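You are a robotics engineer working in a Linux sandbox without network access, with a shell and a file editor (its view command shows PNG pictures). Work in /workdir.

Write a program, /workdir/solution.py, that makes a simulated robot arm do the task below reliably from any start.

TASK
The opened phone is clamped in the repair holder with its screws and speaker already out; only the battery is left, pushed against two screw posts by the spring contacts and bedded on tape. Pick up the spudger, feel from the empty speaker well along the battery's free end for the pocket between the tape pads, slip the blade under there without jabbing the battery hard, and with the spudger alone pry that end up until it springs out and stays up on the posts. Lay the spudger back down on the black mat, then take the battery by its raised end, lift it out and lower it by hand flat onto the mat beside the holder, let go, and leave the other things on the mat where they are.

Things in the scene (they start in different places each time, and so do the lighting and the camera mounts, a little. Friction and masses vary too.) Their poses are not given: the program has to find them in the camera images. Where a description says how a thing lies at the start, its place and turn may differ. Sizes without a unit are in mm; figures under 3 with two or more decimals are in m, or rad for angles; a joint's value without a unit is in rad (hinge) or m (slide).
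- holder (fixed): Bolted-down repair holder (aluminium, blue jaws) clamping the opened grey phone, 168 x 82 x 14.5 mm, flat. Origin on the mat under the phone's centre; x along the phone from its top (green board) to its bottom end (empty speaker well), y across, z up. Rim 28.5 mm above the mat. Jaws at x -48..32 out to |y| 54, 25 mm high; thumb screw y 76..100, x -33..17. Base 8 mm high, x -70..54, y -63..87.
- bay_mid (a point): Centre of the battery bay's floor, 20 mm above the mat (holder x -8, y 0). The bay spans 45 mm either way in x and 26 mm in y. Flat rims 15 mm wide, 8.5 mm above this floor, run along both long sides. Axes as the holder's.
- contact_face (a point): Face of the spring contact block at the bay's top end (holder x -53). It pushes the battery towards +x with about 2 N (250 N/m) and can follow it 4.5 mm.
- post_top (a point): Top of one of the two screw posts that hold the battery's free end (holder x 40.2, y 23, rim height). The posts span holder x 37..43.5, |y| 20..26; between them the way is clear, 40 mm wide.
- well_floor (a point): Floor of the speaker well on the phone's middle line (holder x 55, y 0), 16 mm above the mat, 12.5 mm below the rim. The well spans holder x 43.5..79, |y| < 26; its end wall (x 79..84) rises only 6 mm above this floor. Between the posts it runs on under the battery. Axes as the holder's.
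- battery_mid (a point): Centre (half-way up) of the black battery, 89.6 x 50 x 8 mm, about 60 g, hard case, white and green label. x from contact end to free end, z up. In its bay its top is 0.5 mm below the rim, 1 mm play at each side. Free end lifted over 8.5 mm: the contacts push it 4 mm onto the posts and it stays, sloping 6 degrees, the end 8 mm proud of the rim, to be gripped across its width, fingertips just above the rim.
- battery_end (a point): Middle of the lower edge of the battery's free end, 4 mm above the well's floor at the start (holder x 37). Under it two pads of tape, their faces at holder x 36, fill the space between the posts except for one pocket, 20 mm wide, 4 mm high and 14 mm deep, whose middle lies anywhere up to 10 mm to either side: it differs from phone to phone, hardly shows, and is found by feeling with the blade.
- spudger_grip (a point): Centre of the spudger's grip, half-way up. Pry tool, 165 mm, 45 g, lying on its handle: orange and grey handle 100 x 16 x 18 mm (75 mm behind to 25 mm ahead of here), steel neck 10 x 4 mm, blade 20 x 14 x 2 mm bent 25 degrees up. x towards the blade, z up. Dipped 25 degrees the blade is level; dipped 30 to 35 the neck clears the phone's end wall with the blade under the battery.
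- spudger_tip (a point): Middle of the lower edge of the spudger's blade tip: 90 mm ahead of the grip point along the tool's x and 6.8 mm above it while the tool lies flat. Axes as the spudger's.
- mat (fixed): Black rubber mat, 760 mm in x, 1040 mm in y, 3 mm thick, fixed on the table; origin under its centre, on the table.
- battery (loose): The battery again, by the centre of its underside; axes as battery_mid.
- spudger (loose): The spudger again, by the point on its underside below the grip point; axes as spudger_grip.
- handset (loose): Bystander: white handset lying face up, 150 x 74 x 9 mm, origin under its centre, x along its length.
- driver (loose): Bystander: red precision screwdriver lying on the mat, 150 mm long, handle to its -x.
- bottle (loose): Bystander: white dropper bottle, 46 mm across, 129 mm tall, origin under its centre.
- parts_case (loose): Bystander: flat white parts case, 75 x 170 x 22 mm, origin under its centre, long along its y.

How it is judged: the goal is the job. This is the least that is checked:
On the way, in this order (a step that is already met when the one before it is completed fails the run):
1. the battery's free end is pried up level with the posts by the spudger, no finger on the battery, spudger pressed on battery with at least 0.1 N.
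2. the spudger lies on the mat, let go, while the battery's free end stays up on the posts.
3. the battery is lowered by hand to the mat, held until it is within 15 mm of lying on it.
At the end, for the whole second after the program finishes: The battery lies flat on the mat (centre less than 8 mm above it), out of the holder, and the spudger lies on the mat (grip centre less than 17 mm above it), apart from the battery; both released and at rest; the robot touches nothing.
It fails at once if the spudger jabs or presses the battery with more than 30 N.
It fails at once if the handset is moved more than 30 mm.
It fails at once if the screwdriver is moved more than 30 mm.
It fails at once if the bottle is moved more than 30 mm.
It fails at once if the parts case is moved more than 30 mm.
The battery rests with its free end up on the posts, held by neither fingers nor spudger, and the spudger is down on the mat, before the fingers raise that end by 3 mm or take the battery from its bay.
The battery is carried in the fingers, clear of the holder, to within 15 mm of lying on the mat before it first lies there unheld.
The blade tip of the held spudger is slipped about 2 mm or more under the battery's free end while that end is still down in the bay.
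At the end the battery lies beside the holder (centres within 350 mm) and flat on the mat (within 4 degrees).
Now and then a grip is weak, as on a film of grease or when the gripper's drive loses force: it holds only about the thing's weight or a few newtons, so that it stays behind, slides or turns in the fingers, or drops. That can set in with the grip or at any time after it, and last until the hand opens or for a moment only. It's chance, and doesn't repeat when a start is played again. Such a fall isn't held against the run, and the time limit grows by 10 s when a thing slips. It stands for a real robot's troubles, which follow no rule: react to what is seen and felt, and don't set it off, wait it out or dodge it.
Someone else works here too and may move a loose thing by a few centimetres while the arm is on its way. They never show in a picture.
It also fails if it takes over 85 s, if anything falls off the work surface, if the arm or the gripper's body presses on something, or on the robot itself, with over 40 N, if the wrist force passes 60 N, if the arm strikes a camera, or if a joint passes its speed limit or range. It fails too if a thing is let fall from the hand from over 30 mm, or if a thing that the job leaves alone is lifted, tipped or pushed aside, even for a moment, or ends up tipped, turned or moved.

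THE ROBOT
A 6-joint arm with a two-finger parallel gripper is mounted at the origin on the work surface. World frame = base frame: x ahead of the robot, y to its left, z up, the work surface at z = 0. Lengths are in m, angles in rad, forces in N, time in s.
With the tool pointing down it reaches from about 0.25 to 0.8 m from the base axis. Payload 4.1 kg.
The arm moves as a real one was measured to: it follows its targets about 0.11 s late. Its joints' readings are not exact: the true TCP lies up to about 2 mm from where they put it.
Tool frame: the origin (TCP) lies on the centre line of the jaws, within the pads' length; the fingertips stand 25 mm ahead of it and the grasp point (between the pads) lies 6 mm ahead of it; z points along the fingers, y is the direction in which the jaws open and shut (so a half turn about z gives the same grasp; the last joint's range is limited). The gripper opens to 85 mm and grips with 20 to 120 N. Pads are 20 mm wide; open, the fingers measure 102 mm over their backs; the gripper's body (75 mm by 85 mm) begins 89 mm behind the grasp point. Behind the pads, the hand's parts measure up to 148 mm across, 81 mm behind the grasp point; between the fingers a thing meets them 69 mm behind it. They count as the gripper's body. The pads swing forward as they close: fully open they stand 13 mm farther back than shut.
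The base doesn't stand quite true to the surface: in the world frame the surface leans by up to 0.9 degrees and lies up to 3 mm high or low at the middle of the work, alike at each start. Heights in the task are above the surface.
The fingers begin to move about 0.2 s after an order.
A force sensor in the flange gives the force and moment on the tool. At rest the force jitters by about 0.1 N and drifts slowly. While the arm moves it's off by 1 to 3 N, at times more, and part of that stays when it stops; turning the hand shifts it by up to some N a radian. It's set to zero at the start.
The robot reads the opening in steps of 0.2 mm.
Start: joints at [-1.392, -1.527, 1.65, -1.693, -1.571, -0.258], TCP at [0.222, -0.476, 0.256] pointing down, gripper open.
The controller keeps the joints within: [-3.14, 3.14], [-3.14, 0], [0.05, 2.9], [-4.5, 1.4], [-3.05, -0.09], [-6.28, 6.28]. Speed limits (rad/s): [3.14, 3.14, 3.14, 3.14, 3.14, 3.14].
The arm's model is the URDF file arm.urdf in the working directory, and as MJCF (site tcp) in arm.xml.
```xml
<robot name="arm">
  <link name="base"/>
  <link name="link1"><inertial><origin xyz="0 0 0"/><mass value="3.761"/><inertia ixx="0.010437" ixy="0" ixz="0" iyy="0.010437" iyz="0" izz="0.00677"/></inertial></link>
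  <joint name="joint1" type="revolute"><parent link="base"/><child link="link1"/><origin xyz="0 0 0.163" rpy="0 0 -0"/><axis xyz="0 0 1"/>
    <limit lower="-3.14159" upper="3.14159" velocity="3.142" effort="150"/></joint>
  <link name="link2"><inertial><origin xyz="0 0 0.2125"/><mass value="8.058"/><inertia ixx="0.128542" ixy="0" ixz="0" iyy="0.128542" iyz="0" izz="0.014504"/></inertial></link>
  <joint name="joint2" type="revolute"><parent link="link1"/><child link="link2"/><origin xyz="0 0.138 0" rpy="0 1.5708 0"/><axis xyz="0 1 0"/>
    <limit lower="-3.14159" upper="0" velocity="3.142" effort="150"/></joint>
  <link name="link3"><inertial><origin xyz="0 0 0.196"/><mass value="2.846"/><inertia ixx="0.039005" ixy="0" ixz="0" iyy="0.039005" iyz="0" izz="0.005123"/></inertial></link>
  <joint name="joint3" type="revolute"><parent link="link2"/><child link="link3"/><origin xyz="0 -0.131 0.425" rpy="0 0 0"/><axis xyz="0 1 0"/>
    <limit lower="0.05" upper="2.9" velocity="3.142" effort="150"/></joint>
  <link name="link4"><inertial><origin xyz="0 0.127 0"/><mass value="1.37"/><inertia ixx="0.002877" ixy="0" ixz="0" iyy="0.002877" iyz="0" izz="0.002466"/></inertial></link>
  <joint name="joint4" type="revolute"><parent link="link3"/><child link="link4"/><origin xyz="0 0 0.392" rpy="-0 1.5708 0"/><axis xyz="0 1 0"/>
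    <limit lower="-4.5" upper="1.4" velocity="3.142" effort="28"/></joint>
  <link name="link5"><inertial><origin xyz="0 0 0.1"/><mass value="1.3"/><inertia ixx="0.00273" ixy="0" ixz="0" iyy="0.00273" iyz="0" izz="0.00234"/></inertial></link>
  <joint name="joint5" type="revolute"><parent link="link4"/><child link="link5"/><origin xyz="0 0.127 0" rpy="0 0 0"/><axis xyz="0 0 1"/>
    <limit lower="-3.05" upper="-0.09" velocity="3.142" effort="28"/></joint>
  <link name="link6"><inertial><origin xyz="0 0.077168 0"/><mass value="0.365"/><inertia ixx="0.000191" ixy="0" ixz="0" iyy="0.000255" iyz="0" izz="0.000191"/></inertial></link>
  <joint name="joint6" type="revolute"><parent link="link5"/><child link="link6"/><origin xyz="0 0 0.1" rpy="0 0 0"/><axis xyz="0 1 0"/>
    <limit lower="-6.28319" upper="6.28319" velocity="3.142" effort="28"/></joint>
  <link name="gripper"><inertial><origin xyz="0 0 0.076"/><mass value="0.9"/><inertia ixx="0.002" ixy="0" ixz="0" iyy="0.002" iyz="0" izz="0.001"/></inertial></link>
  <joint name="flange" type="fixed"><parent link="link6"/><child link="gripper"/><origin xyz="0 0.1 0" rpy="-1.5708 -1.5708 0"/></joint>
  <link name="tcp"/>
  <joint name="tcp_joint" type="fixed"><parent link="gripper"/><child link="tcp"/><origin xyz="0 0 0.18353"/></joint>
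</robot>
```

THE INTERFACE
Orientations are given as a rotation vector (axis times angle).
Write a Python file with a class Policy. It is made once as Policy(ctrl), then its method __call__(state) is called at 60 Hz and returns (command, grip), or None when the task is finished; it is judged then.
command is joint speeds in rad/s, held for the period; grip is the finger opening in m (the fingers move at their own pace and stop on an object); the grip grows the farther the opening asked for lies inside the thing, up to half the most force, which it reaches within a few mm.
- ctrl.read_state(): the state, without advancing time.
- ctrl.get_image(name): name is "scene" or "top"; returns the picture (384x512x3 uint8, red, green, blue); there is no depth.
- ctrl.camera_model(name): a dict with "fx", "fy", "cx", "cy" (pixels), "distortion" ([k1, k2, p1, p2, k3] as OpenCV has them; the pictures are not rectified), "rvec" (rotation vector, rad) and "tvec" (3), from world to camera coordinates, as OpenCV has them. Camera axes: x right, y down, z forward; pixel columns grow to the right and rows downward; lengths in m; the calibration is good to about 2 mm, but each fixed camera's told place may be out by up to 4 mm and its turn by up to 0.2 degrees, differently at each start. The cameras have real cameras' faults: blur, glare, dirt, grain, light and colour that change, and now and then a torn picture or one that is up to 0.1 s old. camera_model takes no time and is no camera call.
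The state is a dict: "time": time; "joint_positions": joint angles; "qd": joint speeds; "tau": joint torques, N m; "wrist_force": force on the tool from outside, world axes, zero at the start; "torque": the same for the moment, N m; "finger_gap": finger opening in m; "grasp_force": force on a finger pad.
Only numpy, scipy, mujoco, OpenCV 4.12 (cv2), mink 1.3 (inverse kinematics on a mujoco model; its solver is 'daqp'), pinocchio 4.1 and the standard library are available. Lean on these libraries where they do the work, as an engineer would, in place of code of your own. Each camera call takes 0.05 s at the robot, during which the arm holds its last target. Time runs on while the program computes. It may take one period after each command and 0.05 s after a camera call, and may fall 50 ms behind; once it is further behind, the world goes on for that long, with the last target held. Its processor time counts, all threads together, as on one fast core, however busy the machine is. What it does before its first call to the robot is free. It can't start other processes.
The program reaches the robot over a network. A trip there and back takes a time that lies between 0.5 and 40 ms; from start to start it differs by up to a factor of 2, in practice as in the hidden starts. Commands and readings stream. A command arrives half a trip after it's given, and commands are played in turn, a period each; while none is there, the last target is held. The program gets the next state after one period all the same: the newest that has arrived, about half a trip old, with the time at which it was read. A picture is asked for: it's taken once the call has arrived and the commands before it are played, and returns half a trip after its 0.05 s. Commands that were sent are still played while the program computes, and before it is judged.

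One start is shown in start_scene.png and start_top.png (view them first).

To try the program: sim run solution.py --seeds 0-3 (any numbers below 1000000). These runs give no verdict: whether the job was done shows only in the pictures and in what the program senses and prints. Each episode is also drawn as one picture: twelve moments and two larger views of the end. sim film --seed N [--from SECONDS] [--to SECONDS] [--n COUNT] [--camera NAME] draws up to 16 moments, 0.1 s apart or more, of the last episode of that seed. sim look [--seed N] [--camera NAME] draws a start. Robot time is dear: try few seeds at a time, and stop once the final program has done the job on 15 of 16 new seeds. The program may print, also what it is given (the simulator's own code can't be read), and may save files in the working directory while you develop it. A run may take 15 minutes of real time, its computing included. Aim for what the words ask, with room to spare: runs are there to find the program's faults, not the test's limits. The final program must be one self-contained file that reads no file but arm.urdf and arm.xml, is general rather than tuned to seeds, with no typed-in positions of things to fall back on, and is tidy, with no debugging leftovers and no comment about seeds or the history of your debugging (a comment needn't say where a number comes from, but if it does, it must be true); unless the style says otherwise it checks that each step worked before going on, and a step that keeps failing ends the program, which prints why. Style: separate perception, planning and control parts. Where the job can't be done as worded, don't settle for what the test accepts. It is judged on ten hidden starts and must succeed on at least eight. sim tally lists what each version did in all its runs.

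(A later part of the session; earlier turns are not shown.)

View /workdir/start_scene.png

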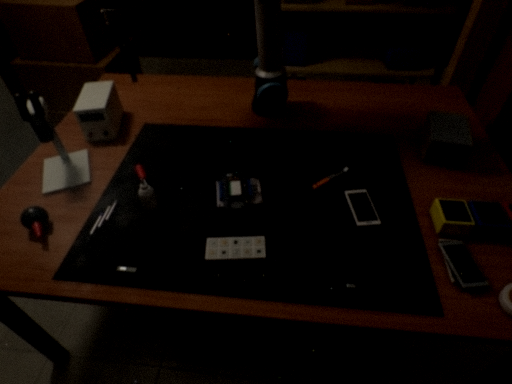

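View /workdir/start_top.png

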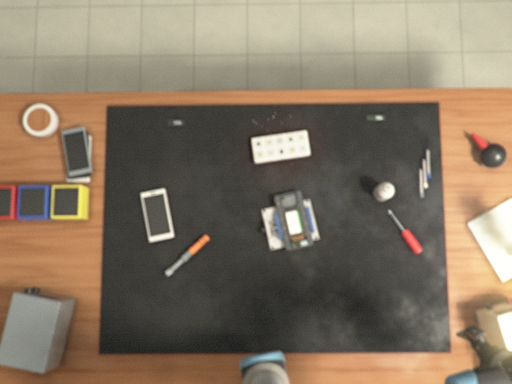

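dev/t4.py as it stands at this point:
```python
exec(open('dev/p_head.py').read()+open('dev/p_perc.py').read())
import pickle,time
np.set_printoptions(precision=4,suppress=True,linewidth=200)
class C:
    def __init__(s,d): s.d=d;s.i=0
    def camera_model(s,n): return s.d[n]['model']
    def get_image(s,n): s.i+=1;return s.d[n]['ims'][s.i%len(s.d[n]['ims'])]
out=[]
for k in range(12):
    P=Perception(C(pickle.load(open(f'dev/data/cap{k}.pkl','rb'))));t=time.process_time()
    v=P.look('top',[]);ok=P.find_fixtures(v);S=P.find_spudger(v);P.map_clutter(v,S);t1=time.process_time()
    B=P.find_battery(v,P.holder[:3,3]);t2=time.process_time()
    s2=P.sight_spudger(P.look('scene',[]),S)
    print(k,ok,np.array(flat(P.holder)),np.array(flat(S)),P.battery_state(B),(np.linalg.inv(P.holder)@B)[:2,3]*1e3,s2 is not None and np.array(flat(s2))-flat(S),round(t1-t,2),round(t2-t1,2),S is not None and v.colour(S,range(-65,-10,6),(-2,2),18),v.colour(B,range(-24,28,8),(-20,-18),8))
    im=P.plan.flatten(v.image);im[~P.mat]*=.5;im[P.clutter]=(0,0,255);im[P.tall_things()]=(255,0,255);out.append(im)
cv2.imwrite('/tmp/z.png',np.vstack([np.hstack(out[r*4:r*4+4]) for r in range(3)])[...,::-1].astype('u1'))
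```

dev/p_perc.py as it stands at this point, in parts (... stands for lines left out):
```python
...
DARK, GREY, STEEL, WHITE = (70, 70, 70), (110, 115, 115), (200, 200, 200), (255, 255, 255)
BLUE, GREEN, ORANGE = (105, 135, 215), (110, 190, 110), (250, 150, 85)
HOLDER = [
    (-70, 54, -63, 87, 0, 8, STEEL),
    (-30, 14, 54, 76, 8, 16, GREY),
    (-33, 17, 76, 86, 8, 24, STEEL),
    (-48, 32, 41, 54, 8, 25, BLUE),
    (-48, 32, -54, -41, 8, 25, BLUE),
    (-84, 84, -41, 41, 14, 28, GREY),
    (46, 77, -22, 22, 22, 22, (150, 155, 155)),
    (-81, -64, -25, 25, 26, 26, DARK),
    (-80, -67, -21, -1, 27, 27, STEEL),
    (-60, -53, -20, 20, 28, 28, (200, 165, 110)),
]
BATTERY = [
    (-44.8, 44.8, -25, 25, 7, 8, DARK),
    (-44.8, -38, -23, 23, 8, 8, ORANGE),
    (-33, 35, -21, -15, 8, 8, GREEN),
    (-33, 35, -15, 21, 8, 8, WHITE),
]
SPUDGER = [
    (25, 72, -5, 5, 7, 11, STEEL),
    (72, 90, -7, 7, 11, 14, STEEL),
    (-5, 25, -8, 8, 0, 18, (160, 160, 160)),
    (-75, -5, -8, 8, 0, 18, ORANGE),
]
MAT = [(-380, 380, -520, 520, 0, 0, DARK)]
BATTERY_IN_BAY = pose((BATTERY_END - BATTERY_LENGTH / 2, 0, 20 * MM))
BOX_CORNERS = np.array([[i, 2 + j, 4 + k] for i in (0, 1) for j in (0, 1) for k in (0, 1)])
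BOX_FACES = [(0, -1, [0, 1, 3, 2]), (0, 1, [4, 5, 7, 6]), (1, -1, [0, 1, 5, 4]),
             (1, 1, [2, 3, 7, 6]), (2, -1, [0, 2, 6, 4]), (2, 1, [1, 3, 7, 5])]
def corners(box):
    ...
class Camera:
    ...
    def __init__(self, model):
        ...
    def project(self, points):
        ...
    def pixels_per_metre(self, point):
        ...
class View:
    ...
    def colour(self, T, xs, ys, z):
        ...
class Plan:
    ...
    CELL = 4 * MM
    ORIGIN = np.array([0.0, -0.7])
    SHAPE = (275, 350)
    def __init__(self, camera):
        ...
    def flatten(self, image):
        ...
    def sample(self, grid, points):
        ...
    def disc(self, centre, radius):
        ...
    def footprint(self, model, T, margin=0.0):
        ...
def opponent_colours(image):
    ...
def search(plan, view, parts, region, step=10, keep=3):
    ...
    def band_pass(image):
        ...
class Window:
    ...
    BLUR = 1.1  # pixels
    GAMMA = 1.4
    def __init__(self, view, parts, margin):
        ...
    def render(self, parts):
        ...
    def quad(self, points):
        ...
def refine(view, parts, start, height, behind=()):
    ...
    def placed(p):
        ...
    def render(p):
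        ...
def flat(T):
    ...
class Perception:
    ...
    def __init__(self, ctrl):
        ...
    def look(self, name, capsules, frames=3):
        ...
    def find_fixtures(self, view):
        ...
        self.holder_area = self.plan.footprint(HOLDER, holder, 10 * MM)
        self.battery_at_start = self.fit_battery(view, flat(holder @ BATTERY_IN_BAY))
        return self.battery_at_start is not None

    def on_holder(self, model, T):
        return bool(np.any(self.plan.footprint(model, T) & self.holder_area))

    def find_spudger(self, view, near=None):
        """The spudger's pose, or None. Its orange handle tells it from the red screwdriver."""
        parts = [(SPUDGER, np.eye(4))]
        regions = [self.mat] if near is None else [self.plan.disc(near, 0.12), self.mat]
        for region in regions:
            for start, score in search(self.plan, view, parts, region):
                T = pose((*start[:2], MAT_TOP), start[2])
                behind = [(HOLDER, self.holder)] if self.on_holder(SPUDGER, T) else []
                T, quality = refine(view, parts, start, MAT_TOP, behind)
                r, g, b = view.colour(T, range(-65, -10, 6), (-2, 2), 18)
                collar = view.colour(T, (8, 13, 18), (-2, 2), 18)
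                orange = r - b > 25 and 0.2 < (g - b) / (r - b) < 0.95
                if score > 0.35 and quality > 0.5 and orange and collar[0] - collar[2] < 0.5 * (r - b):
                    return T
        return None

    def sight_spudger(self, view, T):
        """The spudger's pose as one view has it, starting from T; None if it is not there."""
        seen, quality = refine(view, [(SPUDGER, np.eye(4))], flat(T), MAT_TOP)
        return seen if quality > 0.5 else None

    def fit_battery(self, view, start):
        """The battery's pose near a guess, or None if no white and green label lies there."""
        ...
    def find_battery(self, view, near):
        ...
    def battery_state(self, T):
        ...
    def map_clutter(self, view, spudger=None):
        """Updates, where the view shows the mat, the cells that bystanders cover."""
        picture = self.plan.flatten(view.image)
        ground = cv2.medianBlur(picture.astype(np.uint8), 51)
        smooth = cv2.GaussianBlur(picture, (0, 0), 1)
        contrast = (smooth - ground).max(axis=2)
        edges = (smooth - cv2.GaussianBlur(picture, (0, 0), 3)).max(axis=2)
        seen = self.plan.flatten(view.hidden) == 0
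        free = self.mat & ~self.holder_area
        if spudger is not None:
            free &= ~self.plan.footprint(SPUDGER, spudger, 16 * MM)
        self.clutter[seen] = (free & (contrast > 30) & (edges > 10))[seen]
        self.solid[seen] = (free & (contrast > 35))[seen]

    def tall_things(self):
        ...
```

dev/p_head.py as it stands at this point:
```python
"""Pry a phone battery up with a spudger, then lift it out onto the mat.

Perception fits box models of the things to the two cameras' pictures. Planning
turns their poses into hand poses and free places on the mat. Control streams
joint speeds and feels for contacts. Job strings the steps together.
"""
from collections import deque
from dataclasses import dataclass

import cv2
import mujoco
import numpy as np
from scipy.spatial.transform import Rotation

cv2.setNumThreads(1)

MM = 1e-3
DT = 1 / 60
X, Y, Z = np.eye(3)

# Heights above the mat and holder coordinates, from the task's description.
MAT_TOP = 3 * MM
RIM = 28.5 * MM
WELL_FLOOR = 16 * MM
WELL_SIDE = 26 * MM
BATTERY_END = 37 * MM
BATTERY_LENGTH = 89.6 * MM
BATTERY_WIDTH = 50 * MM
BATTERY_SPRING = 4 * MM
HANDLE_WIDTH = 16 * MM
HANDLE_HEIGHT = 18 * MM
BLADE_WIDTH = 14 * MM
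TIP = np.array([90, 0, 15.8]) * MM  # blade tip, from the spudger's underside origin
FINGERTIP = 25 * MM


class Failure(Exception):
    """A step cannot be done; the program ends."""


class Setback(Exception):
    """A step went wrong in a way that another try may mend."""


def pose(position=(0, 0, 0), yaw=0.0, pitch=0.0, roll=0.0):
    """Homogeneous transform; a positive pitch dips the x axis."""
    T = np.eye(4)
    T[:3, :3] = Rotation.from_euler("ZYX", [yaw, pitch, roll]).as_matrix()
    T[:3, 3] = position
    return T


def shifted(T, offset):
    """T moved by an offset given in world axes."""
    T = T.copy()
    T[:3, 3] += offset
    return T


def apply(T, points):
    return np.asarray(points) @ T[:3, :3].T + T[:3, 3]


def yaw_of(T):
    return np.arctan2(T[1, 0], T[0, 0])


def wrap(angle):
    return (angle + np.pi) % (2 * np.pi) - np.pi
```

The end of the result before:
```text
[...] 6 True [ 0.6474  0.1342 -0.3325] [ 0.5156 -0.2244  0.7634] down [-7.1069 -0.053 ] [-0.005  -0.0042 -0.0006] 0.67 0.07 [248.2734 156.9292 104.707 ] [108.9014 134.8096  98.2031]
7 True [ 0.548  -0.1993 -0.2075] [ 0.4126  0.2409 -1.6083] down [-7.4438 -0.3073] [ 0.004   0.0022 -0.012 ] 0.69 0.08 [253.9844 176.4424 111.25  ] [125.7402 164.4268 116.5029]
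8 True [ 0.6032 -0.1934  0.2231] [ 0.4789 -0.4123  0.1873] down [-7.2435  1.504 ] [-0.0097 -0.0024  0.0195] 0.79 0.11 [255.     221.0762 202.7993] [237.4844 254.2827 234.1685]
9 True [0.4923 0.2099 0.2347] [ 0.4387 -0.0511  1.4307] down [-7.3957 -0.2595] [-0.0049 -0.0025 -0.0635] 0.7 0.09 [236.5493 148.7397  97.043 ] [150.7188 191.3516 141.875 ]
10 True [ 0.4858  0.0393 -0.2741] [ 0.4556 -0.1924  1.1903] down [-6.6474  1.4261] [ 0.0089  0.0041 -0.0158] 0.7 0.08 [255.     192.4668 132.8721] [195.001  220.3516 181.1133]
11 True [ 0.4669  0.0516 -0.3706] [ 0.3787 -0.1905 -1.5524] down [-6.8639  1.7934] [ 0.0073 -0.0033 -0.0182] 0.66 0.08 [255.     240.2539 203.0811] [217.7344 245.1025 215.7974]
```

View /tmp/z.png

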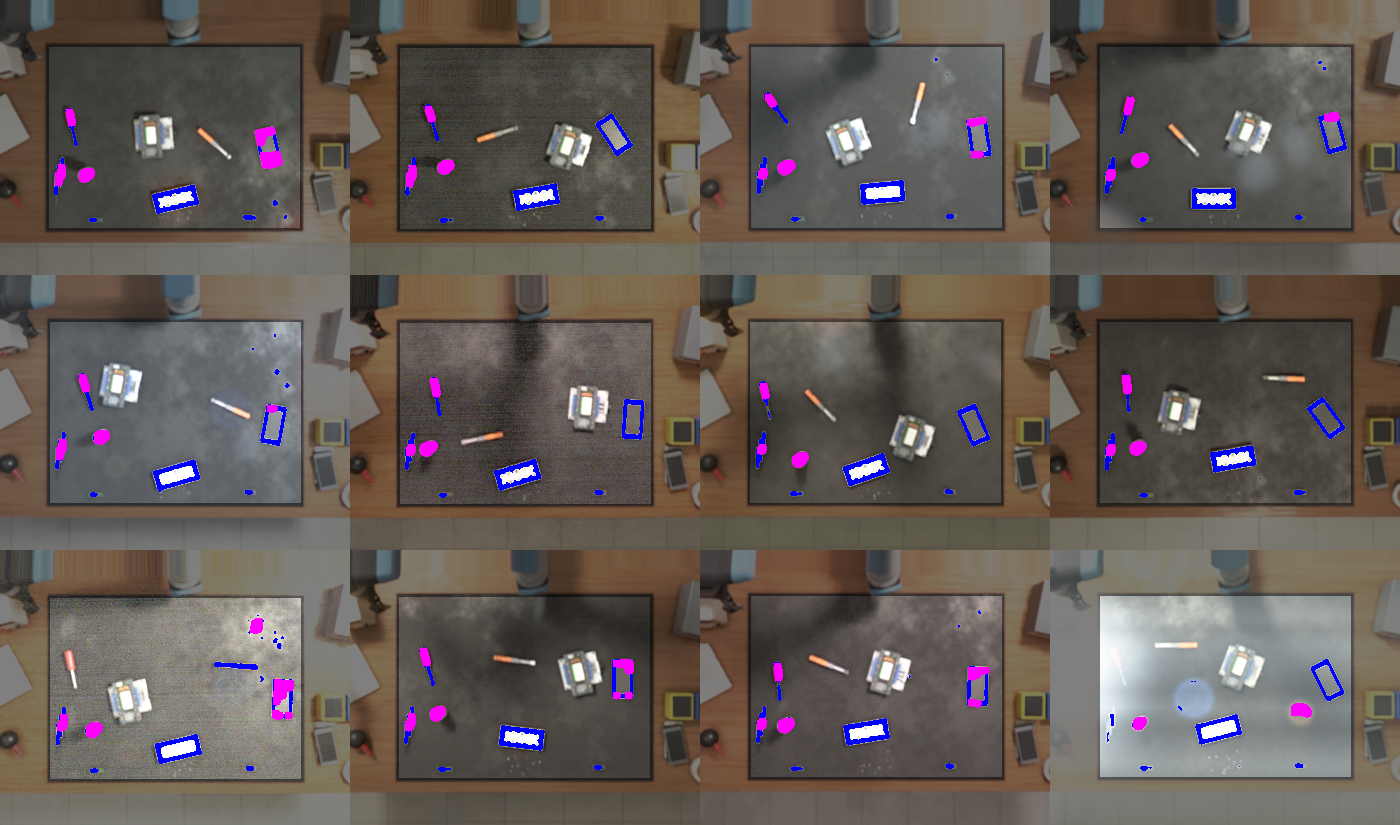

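```bash
cd /workdir; cat > dev/t5.py <<'E'
exec(open('dev/t4.py').read().split('out=[]')[0])
np.set_printoptions(precision=2)
for k in range(12):
    P=Perception(C(pickle.load(open(f'dev/data/cap{k}.pkl','rb'))))
    v=P.look('top',[]);P.find_fixtures(v);parts=[(SPUDGER,np.eye(4))]
    for st,sc in search(P.plan,v,parts,P.mat):
        T,q=refine(v,parts,st,MAT_TOP);h=v.colour(T,range(-65,-10,6),(-2,2),18);r,g,b=h
        print(k,np.array(flat(T)),round(sc,2),round(q,2),h.round(),round((g-b)/(r-b),2),v.colour(T,(8,13,18),(-2,2),18).round(),v.colour(T,range(-65,-10,6),(-14,14),18).round())
E
OPENBLAS_NUM_THREADS=1 python dev/t5.py
```

```text
0 [0.57 0.15 0.84] 0.89 0.96 [255. 186. 124.] 0.47 [197. 193. 192.] [91. 69. 58.]
0 [ 0.52  0.09 -2.3 ] 0.73 0.87 [255. 186. 123.] 0.47 [63. 57. 53.] [93. 69. 58.]
0 [ 0.51 -0.41  0.23] 0.54 0.93 [234. 104.  97.] 0.05 [126. 123. 118.] [125.  61.  58.]
1 [ 0.54 -0.12  1.88] 0.89 0.96 [254. 177. 107.] 0.48 [177. 175. 160.] [78. 54. 39.]
1 [ 0.56 -0.2  -1.27] 0.72 0.84 [252. 175. 106.] 0.47 [62. 59. 52.] [77. 54. 38.]
1 [ 0.49 -0.37  0.31] 0.57 0.92 [230. 102.  91.] 0.08 [126. 124. 115.] [126.  59.  55.]
2 [ 0.4   0.17 -0.26] 0.76 0.92 [255. 237. 168.] 0.79 [232. 237. 237.] [118.  91.  83.]
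2 [0.33 0.19 2.88] 0.7 0.78 [255. 236. 167.] 0.78 [103. 103. 101.] [119.  95.  84.]
2 [ 0.44 -0.39  0.66] 0.56 0.91 [236. 111. 107.] 0.03 [141. 145. 143.] [129.  66.  66.]
3 [ 0.55 -0.17  0.76] 0.8 0.97 [254. 186. 122.] 0.49 [171. 175. 170.] [88. 64. 52.]
3 [ 0.5  -0.22 -2.39] 0.74 0.87 [254. 184. 122.] 0.47 [76. 76. 72.] [87. 65. 53.]
3 [ 0.46 -0.4  -0.24] 0.51 0.92 [243. 113. 107.] 0.05 [141. 144. 139.] [133.  63.  59.]
4 [ 0.53  0.23 -1.99] 0.77 0.95 [255. 237. 195.] 0.69 [230. 237. 244.] [124. 107. 115.]
4 [0.56 0.3  1.15] 0.61 0.49 [255. 236. 195.] 0.69 [114. 117. 122.] [124. 108. 115.]
4 [ 0.47 -0.35  0.32] 0.57 0.89 [255. 157. 160.] -0.04 [246. 248. 253.] [161.  91.  95.]
5 [ 0.65 -0.17 -1.37] 0.87 0.95 [251. 164. 107.] 0.39 [185. 175. 172.] [76. 48. 33.]
5 [ 0.64 -0.09  1.76] 0.71 0.78 [251. 163. 107.] 0.39 [53. 47. 42.] [80. 49. 39.]
5 [ 0.49 -0.36  0.2 ] 0.55 0.86 [253. 111. 106.] 0.04 [137. 122. 118.] [145.  69.  67.]
6 [ 0.52 -0.22  0.76] 0.77 0.97 [248. 157. 105.] 0.36 [153. 150. 141.] [79. 61. 50.]
6 [ 0.46 -0.28 -2.38] 0.73 0.85 [246. 156. 104.] 0.37 [82. 78. 70.] [80. 62. 51.]
6 [ 0.5  -0.44  0.24] 0.52 0.93 [241.  99.  89.] 0.07 [117. 108. 101.] [129.  67.  60.]
7 [ 0.41  0.24 -1.61] 0.87 0.96 [254. 176. 111.] 0.46 [167. 166. 153.] [77. 50. 36.]
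7 [0.42 0.32 1.53] 0.72 0.9 [254. 177. 110.] 0.46 [67. 63. 57.] [77. 51. 38.]
7 [ 0.41  0.21 -1.61] 0.52 0.84 [237. 173. 127.] 0.42 [225. 220. 203.] [67. 51. 43.]
8 [ 0.46  0.25 -1.63] 0.7 0.83 [255. 253. 202.] 0.96 [255. 254. 252.] [173. 144. 128.]
8 [0.47 0.33 1.51] 0.57 0.74 [255. 253. 202.] 0.97 [157. 154. 147.] [174. 143. 126.]
8 [ 0.48 -0.41  0.19] 0.55 0.84 [255. 221. 203.] 0.35 [255. 255. 255.] [200. 120. 113.]
9 [ 0.44 -0.05  1.43] 0.84 0.97 [237. 149.  97.] 0.37 [163. 162. 156.] [68. 47. 35.]
9 [ 0.43 -0.13 -1.71] 0.72 0.85 [236. 148.  97.] 0.37 [63. 58. 54.] [68. 47. 37.]
9 [ 0.46 -0.39  0.33] 0.58 0.86 [255. 130. 120.] 0.08 [168. 163. 158.] [147.  71.  65.]
10 [ 0.46 -0.19  1.19] 0.88 0.97 [255. 192. 133.] 0.49 [226. 212. 213.] [96. 60. 51.]
10 [ 0.43 -0.27 -1.95] 0.7 0.87 [255. 191. 133.] 0.48 [71. 67. 64.] [96. 61. 51.]
10 [ 0.52 -0.39  0.11] 0.5 0.91 [240. 105. 100.] 0.03 [118. 110. 110.] [122.  53.  51.]
11 [ 0.38 -0.19 -1.55] 0.84 0.9 [255. 240. 203.] 0.72 [236. 241. 237.] [170. 161. 156.]
11 [ 0.38 -0.11  1.6 ] 0.69 0.84 [255. 241. 202.] 0.73 [159. 165. 165.] [173. 161. 157.]
11 [ 0.38 -0.22 -1.56] 0.5 0.86 [255. 241. 211.] 0.68 [255. 255. 255.] [160. 162. 158.]
```

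```bash
cd /workdir; python - <<'E'
s=open('dev/p_perc.py').read()
a=s.index('    def find_spudger');b=s.index('    def sight_spudger')
s=s[:a]+'''    def find_spudger(self, view, near=None):
        """The spudger's pose, or None. Its orange handle tells it from the red screwdriver."""
        parts = [(SPUDGER, np.eye(4))]
        regions = [] if near is None else [(self.plan.disc(near, 0.1) & self.mat, 0.35)]
        for region, least_score in regions + [(self.mat, 0.58)]:
            found = []
            for start, score in search(self.plan, view, parts, region):
                T = pose((*start[:2], MAT_TOP), start[2])
                behind = [(HOLDER, self.holder)] if self.on_holder(SPUDGER, T) else []
                T, quality = refine(view, parts, start, MAT_TOP, behind)
                r, g, b = view.colour(T, range(-65, -10, 6), (-2, 2), 18)
                if score > least_score and quality > 0.5 and r - b > 20 and g - b > 0.2 * (r - b):
                    found.append((score + quality, T))
            if found:
                return max(found, key=lambda match: match[0])[1]
        return None

'''+s[b:]
s=s.replace('''        contrast = (smooth - ground).max(axis=2)
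        edges = (smooth - cv2.GaussianBlur(picture, (0, 0), 3)).max(axis=2)
''','''        headroom = np.maximum(255.0 - ground, 80)
        contrast = ((smooth - ground) / headroom).max(axis=2)
        edges = ((smooth - cv2.GaussianBlur(picture, (0, 0), 3)) / headroom).max(axis=2)
''').replace("(contrast > 30) & (edges > 10)","(contrast > 0.2) & (edges > 0.07)").replace("(contrast > 35)","(contrast > 0.22)").replace("(8, 8))","(10, 10))")
open('dev/p_perc.py','w').write(s)
E
cat > dev/p_plan.py <<'E'
# -------------------------------------------------------------------- planning

DIP = np.radians(32)  # of the spudger while it works in the well
BATTERY_SLOPE = np.radians(6)
SPUDGER_GRIP_X = 5 * MM
BATTERY_GRIP_X = BATTERY_LENGTH / 2 - 13 * MM
PAD_GIVE = 5 * MM  # a full grip reads this much narrower than the thing


def finger_reach(gap):
    """How far the fingertips stand ahead of the TCP; the pads swing on 57 mm links."""
    link = 57 * MM
    return FINGERTIP - link + np.sqrt(link ** 2 - (gap / 2 - 5 * MM) ** 2)


def hand_down(fingertips, yaw, gap, hand):
    """The downward hand pose with the fingertips at a point, turned least from `hand`."""
    yaw = yaw_of(hand) + wrap(2 * (yaw - yaw_of(hand))) / 2
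    return pose(fingertips + finger_reach(gap) * Z, yaw, roll=np.pi)


def hand_for_blade(holder, tip, hold):
    """The hand pose that puts the dipped blade's tip at a point in holder coordinates."""
    return holder @ pose(tip, np.pi, DIP) @ pose(-TIP) @ np.linalg.inv(hold)


def pocket_trials():
    """Where to try the blade along the battery's end: a coarse sweep, then between its steps."""
    return np.array([9, 4.5, 0, -4.5, -9, -11.2, -6.7, -2.2, 2.2, 6.7, 11.2]) * MM


class Planner:
    """Chooses free places on the mat and safe heights to travel at."""

    def __init__(self, eyes):
        self.eyes = eyes
        self.plan = eyes.plan

    def clearance(self, cells):
        return cv2.distanceTransform((~cells).astype(np.uint8), cv2.DIST_L2, 5) * Plan.CELL

    def free_place(self, span, half_width, near, yaw, avoid=None):
        """(x, y, yaw) close to the given ones for a thing reaching over `span` of its x axis."""
        taken = self.eyes.clutter | self.eyes.solid | self.eyes.holder_area | ~self.eyes.mat
        room = self.clearance(taken if avoid is None else taken | avoid)
        xy = self.plan.xy[::3, ::3].reshape(-1, 2)
        radius = np.linalg.norm(xy, axis=1)
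        beside_holder = np.linalg.norm(xy - self.eyes.holder[:2, 3], axis=1) < 0.3
        xy = xy[(radius > 0.36) & (radius < 0.7) & beside_holder]
        headroom = self.plan.sample(self.clearance(self.eyes.tall_things()), xy)
        base_cost = np.linalg.norm(xy - near[:2], axis=1) + 5 * np.maximum(0, 0.16 - headroom)
        options = []
        for turn in np.radians([0, 30, -30, 60, -60, 90, -90]):
            line = np.outer(np.linspace(*span, 9), (np.cos(yaw + turn), np.sin(yaw + turn)))
            spare = self.plan.sample(room, xy[:, None] + line).min(axis=1) - half_width
            cost = base_cost + 0.05 * abs(turn) + 10 * np.maximum(0, 45 * MM - spare)
            cost[spare < 10 * MM] = np.inf
            best = np.argmin(cost)
            options.append((cost[best], *xy[best], yaw + turn))
        if not np.isfinite(min(options)[0]):
            raise Failure("there is no free place on the mat")
        return min(options)[1:]

    def travel_height(self, start, goal, low, radius):
        """The TCP height for a way: `low`, or above the bottle if that is within `radius` of it."""
        way = np.linspace(start[:3, 3], goal[:3, 3], 40)
        close = self.plan.sample(self.clearance(self.eyes.tall_things()), way).min() < radius
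        off_mat = not self.plan.sample(self.eyes.mat, way).all()
        return max(low, 0.24) if close or off_mat else low

    def viewpoint(self, hand):
        """A hand pose near the base from which the arm hides little of the mat."""
        bearing = np.clip(np.arctan2(hand[1, 3], hand[0, 3]), -0.4, 0.4)
        return pose((0.3 * np.cos(bearing), 0.3 * np.sin(bearing), 0.14), yaw_of(hand), roll=np.pi)


E
cat > dev/p_ctl.py <<'E'
# --------------------------------------------------------------------- control

class Kinematics:
    """The arm's model: forward and inverse kinematics, and a rough body for occlusion."""

    def __init__(self):
        self.model = mujoco.MjModel.from_xml_path("arm.xml")
        self.data = mujoco.MjData(self.model)
        self.site = self.model.site("tcp").id

    def forward(self, q):
        self.data.qpos[:] = q
        mujoco.mj_kinematics(self.model, self.data)
        T = np.eye(4)
        T[:3, :3] = self.data.site_xmat[self.site].reshape(3, 3)
        T[:3, 3] = self.data.site_xpos[self.site]
        return T

    def inverse(self, T, q):
        J = np.zeros((6, 6))
        for _ in range(3):
            now = self.forward(q)
            turn = cv2.Rodrigues(T[:3, :3] @ now[:3, :3].T)[0].ravel()
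            mujoco.mj_comPos(self.model, self.data)
            mujoco.mj_jacSite(self.model, self.data, J[:3], J[3:], self.site)
            q = q + J.T @ np.linalg.solve(J @ J.T + 1e-6 * np.eye(6), np.r_[T[:3, 3] - now[:3, 3], turn])
        return q

    def capsules(self, q, gap):
        """(end, end, radius) of capsules that enclose the arm and the hand."""
        self.forward(q)
        shapes = [("link2", (0, 0, 0), (0, 0, 0.425), 0.07),
                  ("link3", (0, 0, 0), (0, 0, 0.392), 0.055),
                  ("link4", (0, -0.02, 0), (0, 0.127, 0), 0.055),
                  ("link5", (0, 0, -0.025), (0, 0, 0.1), 0.055),
                  ("link6", (0, -0.025, 0), (0, 0.1, 0), 0.055),
                  ("gripper", (0, 0, 0), (0, 0, 0.08), 0.048)]
        for side in (-1, 1):
            pad = side * (gap / 2 + 0.005)
            shapes.append(("gripper", (0, side * 0.05, 0.11), (0, pad, 0.155), 0.023))
            shapes.append(("gripper", (0, pad, 0.155), (0, pad, 0.198), 0.012))
        capsules = []
        for name, a, b, radius in shapes:
            body = self.data.body(name)
            ends = body.xpos + np.array([a, b]) @ body.xmat.reshape(3, 3).T
            capsules.append((*ends, radius))
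        return capsules


class Arm:
    """Motions, as generators that yield one (joint speeds, grip) command a period."""

    JOINT_SPEED = 2.7
    OVERLOAD = 22.0

    def __init__(self):
        self.kinematics = Kinematics()
        self.wrenches = deque(maxlen=60)
        self.state = self.measured = self.q = self.target = None
        self.speeds = np.zeros(6)
        self.grip = 85 * MM
        self.held_gap = None  # the fingers' gap on the thing being carried

    def update(self, state):
        self.state = state
        self.measured = self.kinematics.forward(state["joint_positions"])
        self.wrenches.append(np.r_[state["wrist_force"], state["torque"]])
        if self.q is None:
            self.q, self.target = np.array(state["joint_positions"]), self.measured

    def capsules(self):
        return self.kinematics.capsules(self.state["joint_positions"], self.state["finger_gap"])

    def wrench(self, samples):
        return np.mean(list(self.wrenches)[-samples:], axis=0)

    def has_something(self):
        return self.state["finger_gap"] > self.grip + 3 * MM

    def command(self, q):
        limits = self.kinematics.model.jnt_range
        self.speeds = (np.clip(q, limits[:, 0] + 0.02, limits[:, 1] - 0.02) - self.q) / DT
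        self.speeds /= max(1, np.abs(self.speeds).max() / self.JOINT_SPEED)
        self.q = self.q + self.speeds * DT
        yield self.speeds, self.grip

    def step(self, T):
        """One period towards T; halts on a knock or when the carried thing is lost."""
        self.target = T
        yield from self.command(self.kinematics.inverse(T, self.q))
        if self.held_gap is not None and self.state["finger_gap"] < self.held_gap - 5 * MM:
            self.held_gap = None
            yield from self.halt()
            raise Setback("the thing slipped out of the fingers")
        if np.linalg.norm((self.wrench(2) - self.wrench(60))[:3]) > self.OVERLOAD:
            q = np.array(self.state["joint_positions"])
            for _ in range(20):
                yield from self.command(self.q + 0.25 * (q - self.q))
            self.target = self.kinematics.forward(self.q)
            self.wrenches = deque([self.wrench(2)], maxlen=60)
            raise Setback("the hand ran into something")

    def halt(self):
        for _ in range(12):
            yield from self.command(self.q + 0.7 * self.speeds * DT)
        self.target = self.kinematics.forward(self.q)

    def wait(self, seconds):
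        for _ in range(round(seconds / DT)):
            yield from self.step(self.target)

    def move(self, goal, speed=0.35, acceleration=1.6):
        """A straight minimum-jerk move that keeps the last joint within its range."""
        start = self.target
        angles = [Rotation.from_matrix(T[:3, :3]).as_euler("ZYX") for T in (start, goal)]
        turn = wrap(angles[1] - angles[0])
        swing = np.arctan2(goal[1, 3], goal[0, 3]) - np.arctan2(start[1, 3], start[0, 3])
        if abs(self.q[5] + swing - turn[0]) > 5.9:
            turn[0] += 2 * np.pi * np.sign(self.q[5])
        way = goal[:3, 3] - start[:3, 3]
        length = np.linalg.norm(way)
        spin = max(abs(swing - turn[0]), abs(swing), 1.5 * abs(turn[1]))
        seconds = max(0.2, length / speed, np.sqrt(5.8 * length / acceleration), spin / 1.3, 0.7 * spin ** 0.5)
        for u in np.linspace(0, 1, int(seconds / DT) + 1)[1:]:
            u = u ** 3 * (10 - 15 * u + 6 * u ** 2)
            yield from self.step(pose(start[:3, 3] + u * way, *(angles[0] + u * turn)))

    def touch(self, direction, distance, speed, force=3.0, moment=0.3):
        """Advances until the force along the way or the moment changes by as much as given.

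        Returns whether it did; the hand then rests where it felt the contact.
        """
        yield from self.wait(0.25)
        start, rest = self.target, self.wrench(5)
        for along in np.arange(1, (distance / speed + 0.15) / DT) * speed * DT:
            yield from self.step(shifted(start, direction * min(along, distance)))
            change = self.wrench(2) - rest
            if -change[:3] @ direction > force or np.linalg.norm(change[3:]) > moment:
                reached = direction @ (self.measured[:3, 3] - start[:3, 3])
                yield from self.step(shifted(start, direction * reached))
                return True
        return False

    def open(self, gap):
        self.held_gap, self.grip = None, gap
        yield from self.wait(0.55)

    def close(self, width, rate):
        """Closes on a thing, giving way to sideways and upward pushes. True if the grip is firm."""
        yield from self.wait(0.15)
        rest, jaws = self.wrench(5), self.target[:3, 1]
        squeezed = max(0, width - 16 * MM)
        for _ in range(round(((self.grip - squeezed) / rate + 0.35) / DT)):
            self.grip = max(squeezed, self.grip - rate * DT)
            push = (self.wrench(2) - rest)[:3]
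            give = jaws * (push @ jaws - np.clip(push @ jaws, -2, 2)) + Z * max(0, push[2] - 4)
            yield from self.step(shifted(self.target, give * 0.35 * MM * DT))
        gap = self.state["finger_gap"]
        firm = abs(gap - (width - PAD_GIVE)) < 3.5 * MM and self.state["grasp_force"] > 30
        self.held_gap = gap if firm else None
        return firm


E
cat > dev/p_job.py <<'E'
# ------------------------------------------------------------------------- job

class Job:
    """Looks, does the step that the scene calls for, and looks again until all is done."""

    TRIES = 4

    def __init__(self, ctrl, arm):
        self.arm = arm
        self.eyes = Perception(ctrl)
        self.planner = Planner(self.eyes)
        self.mat_height = MAT_TOP  # as last felt, in the arm's own coordinates
        self.well_side_error = 0.0  # felt minus seen, along the holder's y
        self.spudger = self.battery = None  # poses, as last seen or expected
        self.spudger_in_scene = None
        self.carried = None  # (name, pose in the hand)
        self.battery_lowered = False

    def report(self, text):
        print(f"{self.arm.state['time']:5.1f} s  {text}")

    def run(self):
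        try:
            yield from self.first_look()
            failures = Counter()
            while (step := self.next_step()) is not None:
                if failures[step] >= self.TRIES:
                    raise Failure(f"{step.__name__} did not work in {self.TRIES} tries")
                failures[step] += 1
                try:
                    yield from step()
                except Setback as setback:
                    self.report(f"{step.__name__}: {setback}")
                    yield from self.recover()
                yield from self.survey()
            self.report("done: battery and spudger lie on the mat")
        except (Failure, Setback) as failure:
            self.report(f"giving up: {failure}")
            yield from self.arm.halt()

    def next_step(self):
        state = self.eyes.battery_state(self.battery)
        self.report(f"battery: {state}")
        if self.eyes.on_holder(SPUDGER, self.spudger):
            return self.move_spudger_to_mat
        if state == "down":
            return self.pry_battery
        if state != "mat" or not self.battery_lowered:
            return self.move_battery_to_mat
        return None

    # Looking

    def look(self, camera, frames=3):
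        return self.eyes.look(camera, self.arm.capsules(), frames)

    def first_look(self):
        for _ in range(self.TRIES):
            view = self.look("top", 5)
            if self.eyes.find_fixtures(view):
                self.battery = self.eyes.battery_at_start
                self.spudger = self.eyes.find_spudger(view)
                if self.spudger is not None:
                    return self.take_stock(view)
            yield from self.arm.wait(0.2)
        raise Failure("the holder with its battery, or the spudger, is not to be seen")

    def survey(self):
        """Draws the arm back and finds the battery and the spudger afresh."""
        yield from self.travel(self.planner.viewpoint(self.arm.target), 0.08)
        for attempt in range(self.TRIES):
            yield from self.arm.wait(0.25)
            view = self.look("top", 3 + 2 * attempt)
            spudger = self.eyes.find_spudger(view, self.spudger[:3, 3])
            battery = self.eyes.find_battery(view, self.battery[:3, 3])
            if spudger is not None and battery is not None:
                self.spudger, self.battery = spudger, battery
                return self.take_stock(view)
            aside = pose(yaw=-np.copysign(0.7, self.arm.target[1, 3])) @ self.arm.target
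            yield from self.travel(aside, 0.14)
        raise Failure(f"the {'spudger' if spudger is None else 'battery'} is not to be seen")

    def take_stock(self, view):
        self.eyes.map_clutter(view, self.spudger)
        self.spudger_in_scene = self.eyes.sight_spudger(self.look("scene"), self.spudger)

    def check_spudger_unmoved(self):
        """From above it the arm hides it from the top camera, so the scene camera compares."""
        if self.spudger_in_scene is None:
            return
        now = self.eyes.sight_spudger(self.look("scene"), self.spudger)
        handle = np.array([[-60, 0, 9], [-10, 0, 9]]) * MM
        if now is None or np.abs(apply(now, handle) - apply(self.spudger_in_scene, handle)).max() > 4 * MM:
            raise Setback("the spudger has been moved")

    # Moving things

    def travel(self, goal, low):
        """Rises to `low` or a safer height, crosses over, and comes to the goal."""
        arm = self.arm
        radius = 0.15 if self.carried and self.carried[0] == "spudger" else 0.11
        height = self.planner.travel_height(arm.target, goal, low, radius)
        if arm.target[2, 3] < height - 2 * MM:
            yield from arm.move(shifted(arm.target, Z * (height - arm.target[2, 3])))
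        if goal[2, 3] < height - 2 * MM:
            yield from arm.move(shifted(goal, Z * (height - goal[2, 3])))
        yield from arm.move(goal)

    def reach_and_grip(self, hand, gap, width, clearance, highest):
        """Feels for the support with the fingertips, backs off and grips.

        Returns the support's height, which may lie up to `highest` above where `hand` has it.
        """
        arm = self.arm
        yield from arm.move(shifted(hand, Z * (highest + 2 * MM)))
        felt = yield from arm.touch(-Z, highest + 10 * MM, 12 * MM, moment=0.5)
        support = arm.target[2, 3] - finger_reach(gap)
        if arm.target[2, 3] - hand[2, 3] > highest:
            raise Setback("the fingertips landed on something")
        if felt:
            yield from arm.move(shifted(arm.target, Z * (clearance + finger_reach(width) - finger_reach(gap))))
        if not (yield from arm.close(width, 0.1 if width < 0.03 else 0.04)):
            raise Setback("no firm grip")
        return support

    def pick_up_spudger(self):
        arm, gap = self.arm, 48 * MM
        on_holder = self.eyes.on_holder(SPUDGER, self.spudger)
        lying = shifted(self.spudger, Z * (self.mat_height - self.spudger[2, 3]))
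        hand = hand_down(apply(lying, X * SPUDGER_GRIP_X), yaw_of(lying), gap, arm.target)
        arm.grip = gap
        yield from self.travel(shifted(hand, Z * 0.11), 0.12)
        yield from arm.wait(0.25)
        if not on_holder:
            self.check_spudger_unmoved()
        highest = RIM + 8 * MM if on_holder else 9 * MM
        support = yield from self.reach_and_grip(hand, gap, HANDLE_WIDTH, 2 * MM, highest)
        if not on_holder:
            self.mat_height = support
        self.carried = ("spudger", np.linalg.inv(arm.target) @ shifted(lying, Z * (support - lying[2, 3])))
        if on_holder:
            yield from arm.move(shifted(arm.target, 4 * MM * Z - 10 * MM * lying[:3, 0]), 0.03)

    def put_down(self, shaky=False):
        """Lowers the carried thing onto a free place and lets go.

        A `shaky` one may have turned in the fingers, so the mat is felt for from higher up.
        """
        arm, (name, hold) = self.arm, self.carried
        now = arm.target @ hold
        if name == "spudger":
            x, y, yaw = self.planner.free_place((-0.075, 0.09), 0.02, now[:3, 3], yaw_of(now))
        else:
            avoid = self.eyes.plan.footprint(SPUDGER, self.spudger)
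            x, y, yaw = self.planner.free_place((-0.045, 0.045), 0.04, now[:3, 3], yaw_of(now), avoid)
        place = pose((x, y, self.mat_height), yaw)
        hand = place @ np.linalg.inv(hold)
        above = 0.05 if shaky else 0.009
        yield from self.travel(shifted(hand, Z * above), 0.085)
        yield from self.settle(hand, above)
        setattr(self, name, place)
        yield from self.let_go()

    def settle(self, hand, above):
        """Feels the carried thing down onto the mat; one that hangs askew is pressed level."""
        arm = self.arm
        felt = yield from arm.touch(-Z, above + 8 * MM, 0.015 if above < 0.02 else 0.025, moment=0.5)
        spare = arm.target[2, 3] - hand[2, 3]
        if felt and spare > 5 * MM:
            self.report(f"it hangs {spare / MM:.0f} mm low; pressing it level")
            yield from arm.touch(-Z, spare, 0.02, force=18, moment=np.inf)
        if not felt or arm.target[2, 3] - hand[2, 3] > 12 * MM:
            raise Setback("the thing does not come to lie on the mat")

    def let_go(self):
        arm = self.arm
        yield from arm.open(min(85 * MM, arm.state["finger_gap"] + 25 * MM))
        self.carried = None

    def recover(self):
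        """Empties the hand after a setback."""
        arm = self.arm
        for _ in range(self.TRIES):
            try:
                if self.carried:
                    setattr(self, self.carried[0], arm.target @ self.carried[1])
                if self.carried and arm.has_something():
                    yield from self.back_out()
                    yield from self.put_down(shaky=True)
                elif self.carried or arm.has_something():
                    yield from self.let_go()
                return
            except Setback as setback:
                self.report(f"recovering: {setback}")
        raise Failure("the hand cannot put down what it holds")

    def back_out(self):
        """Draws a carried spudger's blade back from under the battery, where it may be."""
        name, hold = self.carried
        holder = self.eyes.holder
        tip = apply(np.linalg.inv(holder) @ self.arm.target @ hold, TIP)
        if name == "spudger" and np.all(np.abs(tip - (30 * MM, 0, 22 * MM)) < np.array([14, 26, 16]) * MM):
            yield from self.arm.move(shifted(self.arm.target, holder[:3, 0] * 15 * MM), 0.03)

    # The steps

    def move_spudger_to_mat(self):
        yield from self.pick_up_spudger()
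        yield from self.put_down(shaky=True)

    def pry_battery(self):
        yield from self.pick_up_spudger()
        holder = shifted(self.eyes.holder, Z * (self.mat_height - MAT_TOP))
        blade = Blade(self.arm, holder, self.carried[1])
        yield from self.travel(blade.hand(30 * MM, 33 * MM, RIM + 25 * MM), 0.085)
        yield from blade.feel_well()
        self.well_side_error = blade.error[1]
        pocket = yield from blade.find_pocket()
        self.report(f"blade in the pocket at y = {pocket / MM:.1f} mm")
        yield from blade.pry(pocket)
        yield from self.arm.wait(0.2)
        self.eyes.map_clutter(self.look("top"), self.arm.target @ self.carried[1])
        yield from self.put_down()

    def move_battery_to_mat(self):
        arm, gap, holder = self.arm, 68 * MM, self.eyes.holder
        state = self.eyes.battery_state(self.battery)
        self.battery_lowered = False
        if state == "up":
            centre = (BATTERY_END + BATTERY_SPRING - BATTERY_LENGTH / 2, self.well_side_error, 0)
            lying = pose(apply(holder, centre), yaw_of(holder))
            grip_x, support, slope = BATTERY_GRIP_X, RIM, BATTERY_SLOPE
        else:
            lying, gap = self.battery, 78 * MM
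            grip_x, support, slope = 0.0, (RIM if state == "astray" else 0.0), 0.0
        fingertips = np.r_[apply(lying, X * grip_x)[:2], self.mat_height + support]
        hand = hand_down(fingertips, yaw_of(lying), gap, arm.target)
        arm.grip = gap
        yield from self.travel(shifted(hand, Z * 0.03), 0.08)
        fingertips[2] = yield from self.reach_and_grip(hand, gap, BATTERY_WIDTH, 1.2 * MM, 8 * MM)
        self.mat_height = fingertips[2] - support if state != "astray" else self.mat_height
        underside = pose(fingertips, yaw_of(lying), -slope) @ pose((-grip_x, 0, -13 * MM * np.sin(slope)))
        self.carried = ("battery", np.linalg.inv(hand_at(hand, arm.target)) @ underside)
        yield from arm.move(shifted(arm.target, 15 * MM * Z + 2 * MM * lying[:3, 0]), 0.03)
        yield from self.put_down(shaky=state == "astray")
        self.battery_lowered = True


def hand_at(planned, actual):
    """The planned hand pose at the actual height; giving way sideways only centres the thing."""
    return shifted(planned, Z * (actual[2, 3] - planned[2, 3]))


class Blade:
    """Work with the held spudger's tip, in holder coordinates corrected by touch."""

    def __init__(self, arm, holder, hold):
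        self.arm, self.holder, self.hold = arm, holder, hold
        self.error = np.zeros(3)  # felt minus seen

    def hand(self, x, y, z):
        return hand_for_blade(self.holder, self.error + (x, y, z), self.hold)

    def go(self, x, y, z, speed=0.06):
        yield from self.arm.move(self.hand(x, y, z), speed)

    def touch(self, direction, distance, speed=15 * MM, **limits):
        if self.arm.state["grasp_force"] < 25:
            raise Setback("the grip on the spudger has gone weak")
        return (yield from self.arm.touch(self.holder[:3, :3] @ direction, distance, speed, **limits))

    def feel(self, name, direction, expected, tolerance):
        """Touches a face that lies at `expected` on the direction's axis, and corrects by it."""
        def tip():
            return (apply(np.linalg.inv(self.holder) @ self.arm.target @ self.hold, TIP) - self.error)[axis]

        axis = np.argmax(np.abs(direction))
        felt = yield from self.touch(direction, abs(expected - tip()) + tolerance)
        if not felt or abs(tip() - expected) > tolerance:
            raise Setback(f"the blade does not feel {name} where it should be")
        self.error[axis] += tip() - expected

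    def feel_well(self):
        """Takes bearings on the rim, the battery's end, the well's side and its floor."""
        level, side = 23 * MM, WELL_SIDE - BLADE_WIDTH / 2
        yield from self.go(30 * MM, 33 * MM, RIM + 12 * MM)
        yield from self.feel("the rim", -Z, RIM, 10 * MM)
        yield from self.go(32 * MM, 33 * MM, RIM + 4 * MM)
        yield from self.go(54 * MM, 0, RIM + 3 * MM, 0.1)
        if (yield from self.touch(-Z, RIM + 3 * MM - level, 25 * MM)):
            raise Setback("the blade does not get into the well")
        yield from self.feel("the battery's end", -X, BATTERY_END, 14 * MM)
        yield from self.go(48 * MM, 0, level)
        yield from self.go(48 * MM, 7 * MM, level)
        yield from self.feel("the well's side", Y, side, 10 * MM)
        yield from self.go(47 * MM, 9 * MM, level - 2 * MM)
        yield from self.go(41 * MM, 9 * MM, WELL_FLOOR + 3 * MM)
        yield from self.feel("the well's floor", -Z, WELL_FLOOR, 2.5 * MM)

    def find_pocket(self):
        """Pushes lightly at the tape pads, place by place, until the blade slips in."""
        before, level = BATTERY_END + 2 * MM, WELL_FLOOR + 0.8 * MM
        for y in pocket_trials():
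            yield from self.go(before, y, level)
            if not (yield from self.touch(-X, 10 * MM, 12 * MM, moment=0.45)):
                return y
            yield from self.go(before, y, level)
        raise Setback("the blade finds no pocket")

    def pry(self, y):
        """Lifts the battery's end past the posts, sets it down on them and draws the blade out."""
        if (yield from self.touch(Z, 13 * MM, 10 * MM, force=12, moment=np.inf)):
            raise Setback("the battery does not give")
        yield from self.arm.wait(0.2)
        yield from self.go(BATTERY_END - 8 * MM, y, 23 * MM, 0.012)
        yield from self.go(52 * MM, y, 23 * MM, 0.04)
        yield from self.go(58 * MM, y, RIM + 25 * MM)


class Policy:
    def __init__(self, ctrl):
        self.arm = Arm()
        self.commands = Job(ctrl, self.arm).run()

    def __call__(self, state):
        self.arm.update(state)
        return next(self.commands, None)
E
sed -i 's/from collections import deque/from collections import Counter, deque/' dev/p_head.py
cat > dev/hooks.py <<'E'


import pickle
np.set_printoptions(precision=1,suppress=True,linewidth=200)
LOG=[];IMS=[];TAG=['']
_touch=Arm.touch
def touch(s,d,dist,v,**k):
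    A=s.target;TAG[0]='t'
    r=yield from _touch(s,d,dist,v,**k);TAG[0]=''
    if VERBOSE: print('     touch %.1f'%s.state['time'],d,r,'%.1f/%.1f'%(1e3*d@(s.target-A)[:3,3],dist*1e3))
    return r
Arm.touch=touch
_fw=Blade.feel_well
def fw(s):
    yield from _fw(s);print('     error',s.error*1e3)
Blade.feel_well=fw
_look=Perception.look
def look(s,n,c,f=3):
    v=_look(s,n,c,f);IMS.append((LOG[-1]['time'],n,s.ctrl.camera_model(n),v.image.astype('u1'),v.hidden));return v
Perception.look=look
_bs=Perception.battery_state
def bs(s,T):
    m=np.linalg.inv(s.battery_at_start)@T
    if abs(m[0,3])>1e-6 and abs(m[1,3])<.03 and not hasattr(s,'_%d'%id(T)): setattr(s,'_%d'%id(T),1);print('     shift',m[:2,3]*1e3)
    return _bs(s,T)
Perception.battery_state=bs
_P=Policy
VERBOSE=0
class Policy(_P):
    def __init__(s,c):
        s.arm=Arm();s.job=Job(c,s.arm);s.commands=s.job.run()
    def __call__(s,st):
        a=s.arm;LOG.append(dict(st,tag=TAG[0]))
        r=_P.__call__(s,st);LOG[-1].update(T=a.target,P=a.measured)
        if r is None or (st['time']>83 and len(LOG)%60==0):
            H=s.job.eyes.holder;n='dev/data/r_%d_%d.pkl'%(H[0,3]*100,H[1,3]*100);pickle.dump((LOG,H,IMS),open(n,'wb'))
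            if r is None: print('    ',n,'mat %.1f'%(s.job.mat_height*1e3))
        return r
E
cat > dev/build.sh <<'E'
cd /workdir; cat dev/p_head.py dev/p_perc.py dev/p_plan.py dev/p_ctl.py dev/p_job.py > solution.py; cat solution.py dev/hooks.py > dev/d.py
E
sh dev/build.sh; OPENBLAS_NUM_THREADS=1 python dev/t4.py | cut -c1-70; sed -i 's/^VERBOSE=0/VERBOSE=1/' dev/d.py; sim run dev/d.py --seeds 1-2
```

```text
0 True [ 0.5444 -0.0978  0.0727] [0.5702 0.1525 0.838 ] down [-6.891  
1 True [ 0.5844  0.1622 -0.325 ] [ 0.5366 -0.1195  1.8815] down [-6.68
2 True [ 0.5662 -0.115   0.364 ] [ 0.4033  0.171  -0.2627] down [-7.38
3 True [ 0.5304  0.078  -0.3699] [ 0.5542 -0.17    0.756 ] down [-7.65
4 True [ 0.4396 -0.2335 -0.171 ] [ 0.5335  0.2267 -1.9888] down [-7.06
5 True [ 0.5265  0.239  -0.096 ] [ 0.6503 -0.1665 -1.3734] down [-6.94
6 True [ 0.6474  0.1342 -0.3325] [ 0.5156 -0.2244  0.7634] down [-7.10
7 True [ 0.548  -0.1993 -0.2075] [ 0.4126  0.2409 -1.6083] down [-7.44
8 True [ 0.6032 -0.1934  0.2231] [ 0.4621  0.2484 -1.627 ] down [-7.24
9 True [0.4923 0.2099 0.2347] [ 0.4387 -0.0511  1.4307] down [-7.3957 
10 True [ 0.4858  0.0393 -0.2741] [ 0.4556 -0.1924  1.1903] down [-6.6
11 True [ 0.4669  0.0516 -0.3706] [ 0.3787 -0.1905 -1.5524] down [-6.8
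seed 1: ran (45.08 s, 1.76 s of it while the program computed)
  peaks (forces smoothed over 0.04 s; joint_speed as a share of its limit): {'wrist_N': 16.63, 'joint_speed': 0.75}
  printed:
      0.1 s  battery: down
         touch 5.6 [-0. -0. -1.] True 12.0/19.0
      6.8 s  pry_battery: no firm grip
         shift [ 0.8 -2.5]
      8.7 s  battery: down
         touch 12.3 [-0. -0. -1.] True 12.0/19.0
         touch 16.8 [ 0.  0. -1.] True 9.6/22.0
         touch 18.1 [ 0.  0. -1.] False 8.5/8.5
         touch 19.4 [-0.9 -0.4  0. ] True 13.7/31.0
         touch 20.6 [-0.4  0.9  0. ] True 6.7/22.0
         touch 21.5 [ 0.  0. -1.] True 2.9/5.5
         error [ 3.3 -5.3  2.5]
         touch 22.4 [-0.9 -0.4  0. ] True 2.9/10.0
         touch 23.4 [-0.9 -0.4  0. ] True 3.1/10.0
         touch 25.0 [-0.9 -0.4  0. ] False 10.0/10.0
     25.0 s  blade in the pocket at y = 0.0 mm
         touch 26.7 [0. 0. 1.] False 13.0/13.0
         touch 31.0 [-0. -0. -1.] True 7.7/17.0
         shift [ 4.8 -1.9]
     33.2 s  battery: up
         touch 36.4 [-0. -0. -1.] True 8.2/18.0
         touch 41.0 [-0. -0. -1.] True 9.5/17.0
     43.1 s  battery: mat
     43.1 s  done: battery and spudger lie on the mat
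         dev/data/r_56_-11.pkl mat 3.8
seed 2: ran (62.93 s, 2.4 s of it while the program computed)
  peaks (forces smoothed over 0.04 s; joint_speed as a share of its limit): {'wrist_N': 22.0, 'joint_speed': 0.55}; upsets: ['spudger was moved 19 mm at 2.2 s']
  printed:
      0.1 s  battery: down
      2.9 s  pry_battery: the spudger has been moved
         shift [0.2 0. ]
      4.2 s  battery: down
         touch 8.0 [-0. -0. -1.] True 10.5/19.0
         touch 12.1 [ 0.  0. -1.] True 12.5/22.0
         touch 13.4 [ 0.  0. -1.] False 8.5/8.5
         touch 15.1 [-0.9  0.3  0. ] True 19.4/31.0
         touch 16.4 [0.3 0.9 0. ] True 8.9/22.0
         touch 17.4 [ 0.  0. -1.] True 3.0/5.5
         error [-2.4 -3.1 -0.6]
         touch 18.2 [-0.9  0.3  0. ] True 2.9/10.0
         touch 19.3 [-0.9  0.3  0. ] True 2.9/10.0
         touch 20.3 [-0.9  0.3  0. ] True 3.1/10.0
         touch 21.9 [-0.9  0.3  0. ] False 10.0/10.0
     21.9 s  blade in the pocket at y = -4.5 mm
         touch 23.6 [0. 0. 1.] False 13.0/13.0
         touch 27.9 [-0. -0. -1.] True 8.7/17.0
         shift [4.3 1. ]
     30.2 s  battery: up
         touch 33.3 [-0. -0. -1.] True 9.9/18.0
         touch 37.9 [-0. -0. -1.] True 10.0/17.0
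     38.2 s  move_battery_to_mat: the hand ran into something
     40.2 s  battery: mat
         touch 44.4 [-0. -0. -1.] True 11.1/18.0
     44.7 s  move_battery_to_mat: the hand ran into something
     47.1 s  battery: mat
         touch 51.2 [-0. -0. -1.] True 11.1/18.0
     51.6 s  move_battery_to_mat: the hand ran into something
     54.0 s  battery: mat
         touch 58.1 [-0. -0. -1.] True 11.1/18.0
     58.5 s  move_battery_to_mat: the hand ran into something
     60.8 s  battery: mat
     60.8 s  giving up: move_battery_to_mat did not work in 4 tries
         dev/data/r_58_16.pkl mat 3.6
seed 1 drawn, picture: /workdir/pics/film_15_1.png
seed 2 drawn, picture: /workdir/pics/film_15_2.png
2 run
```

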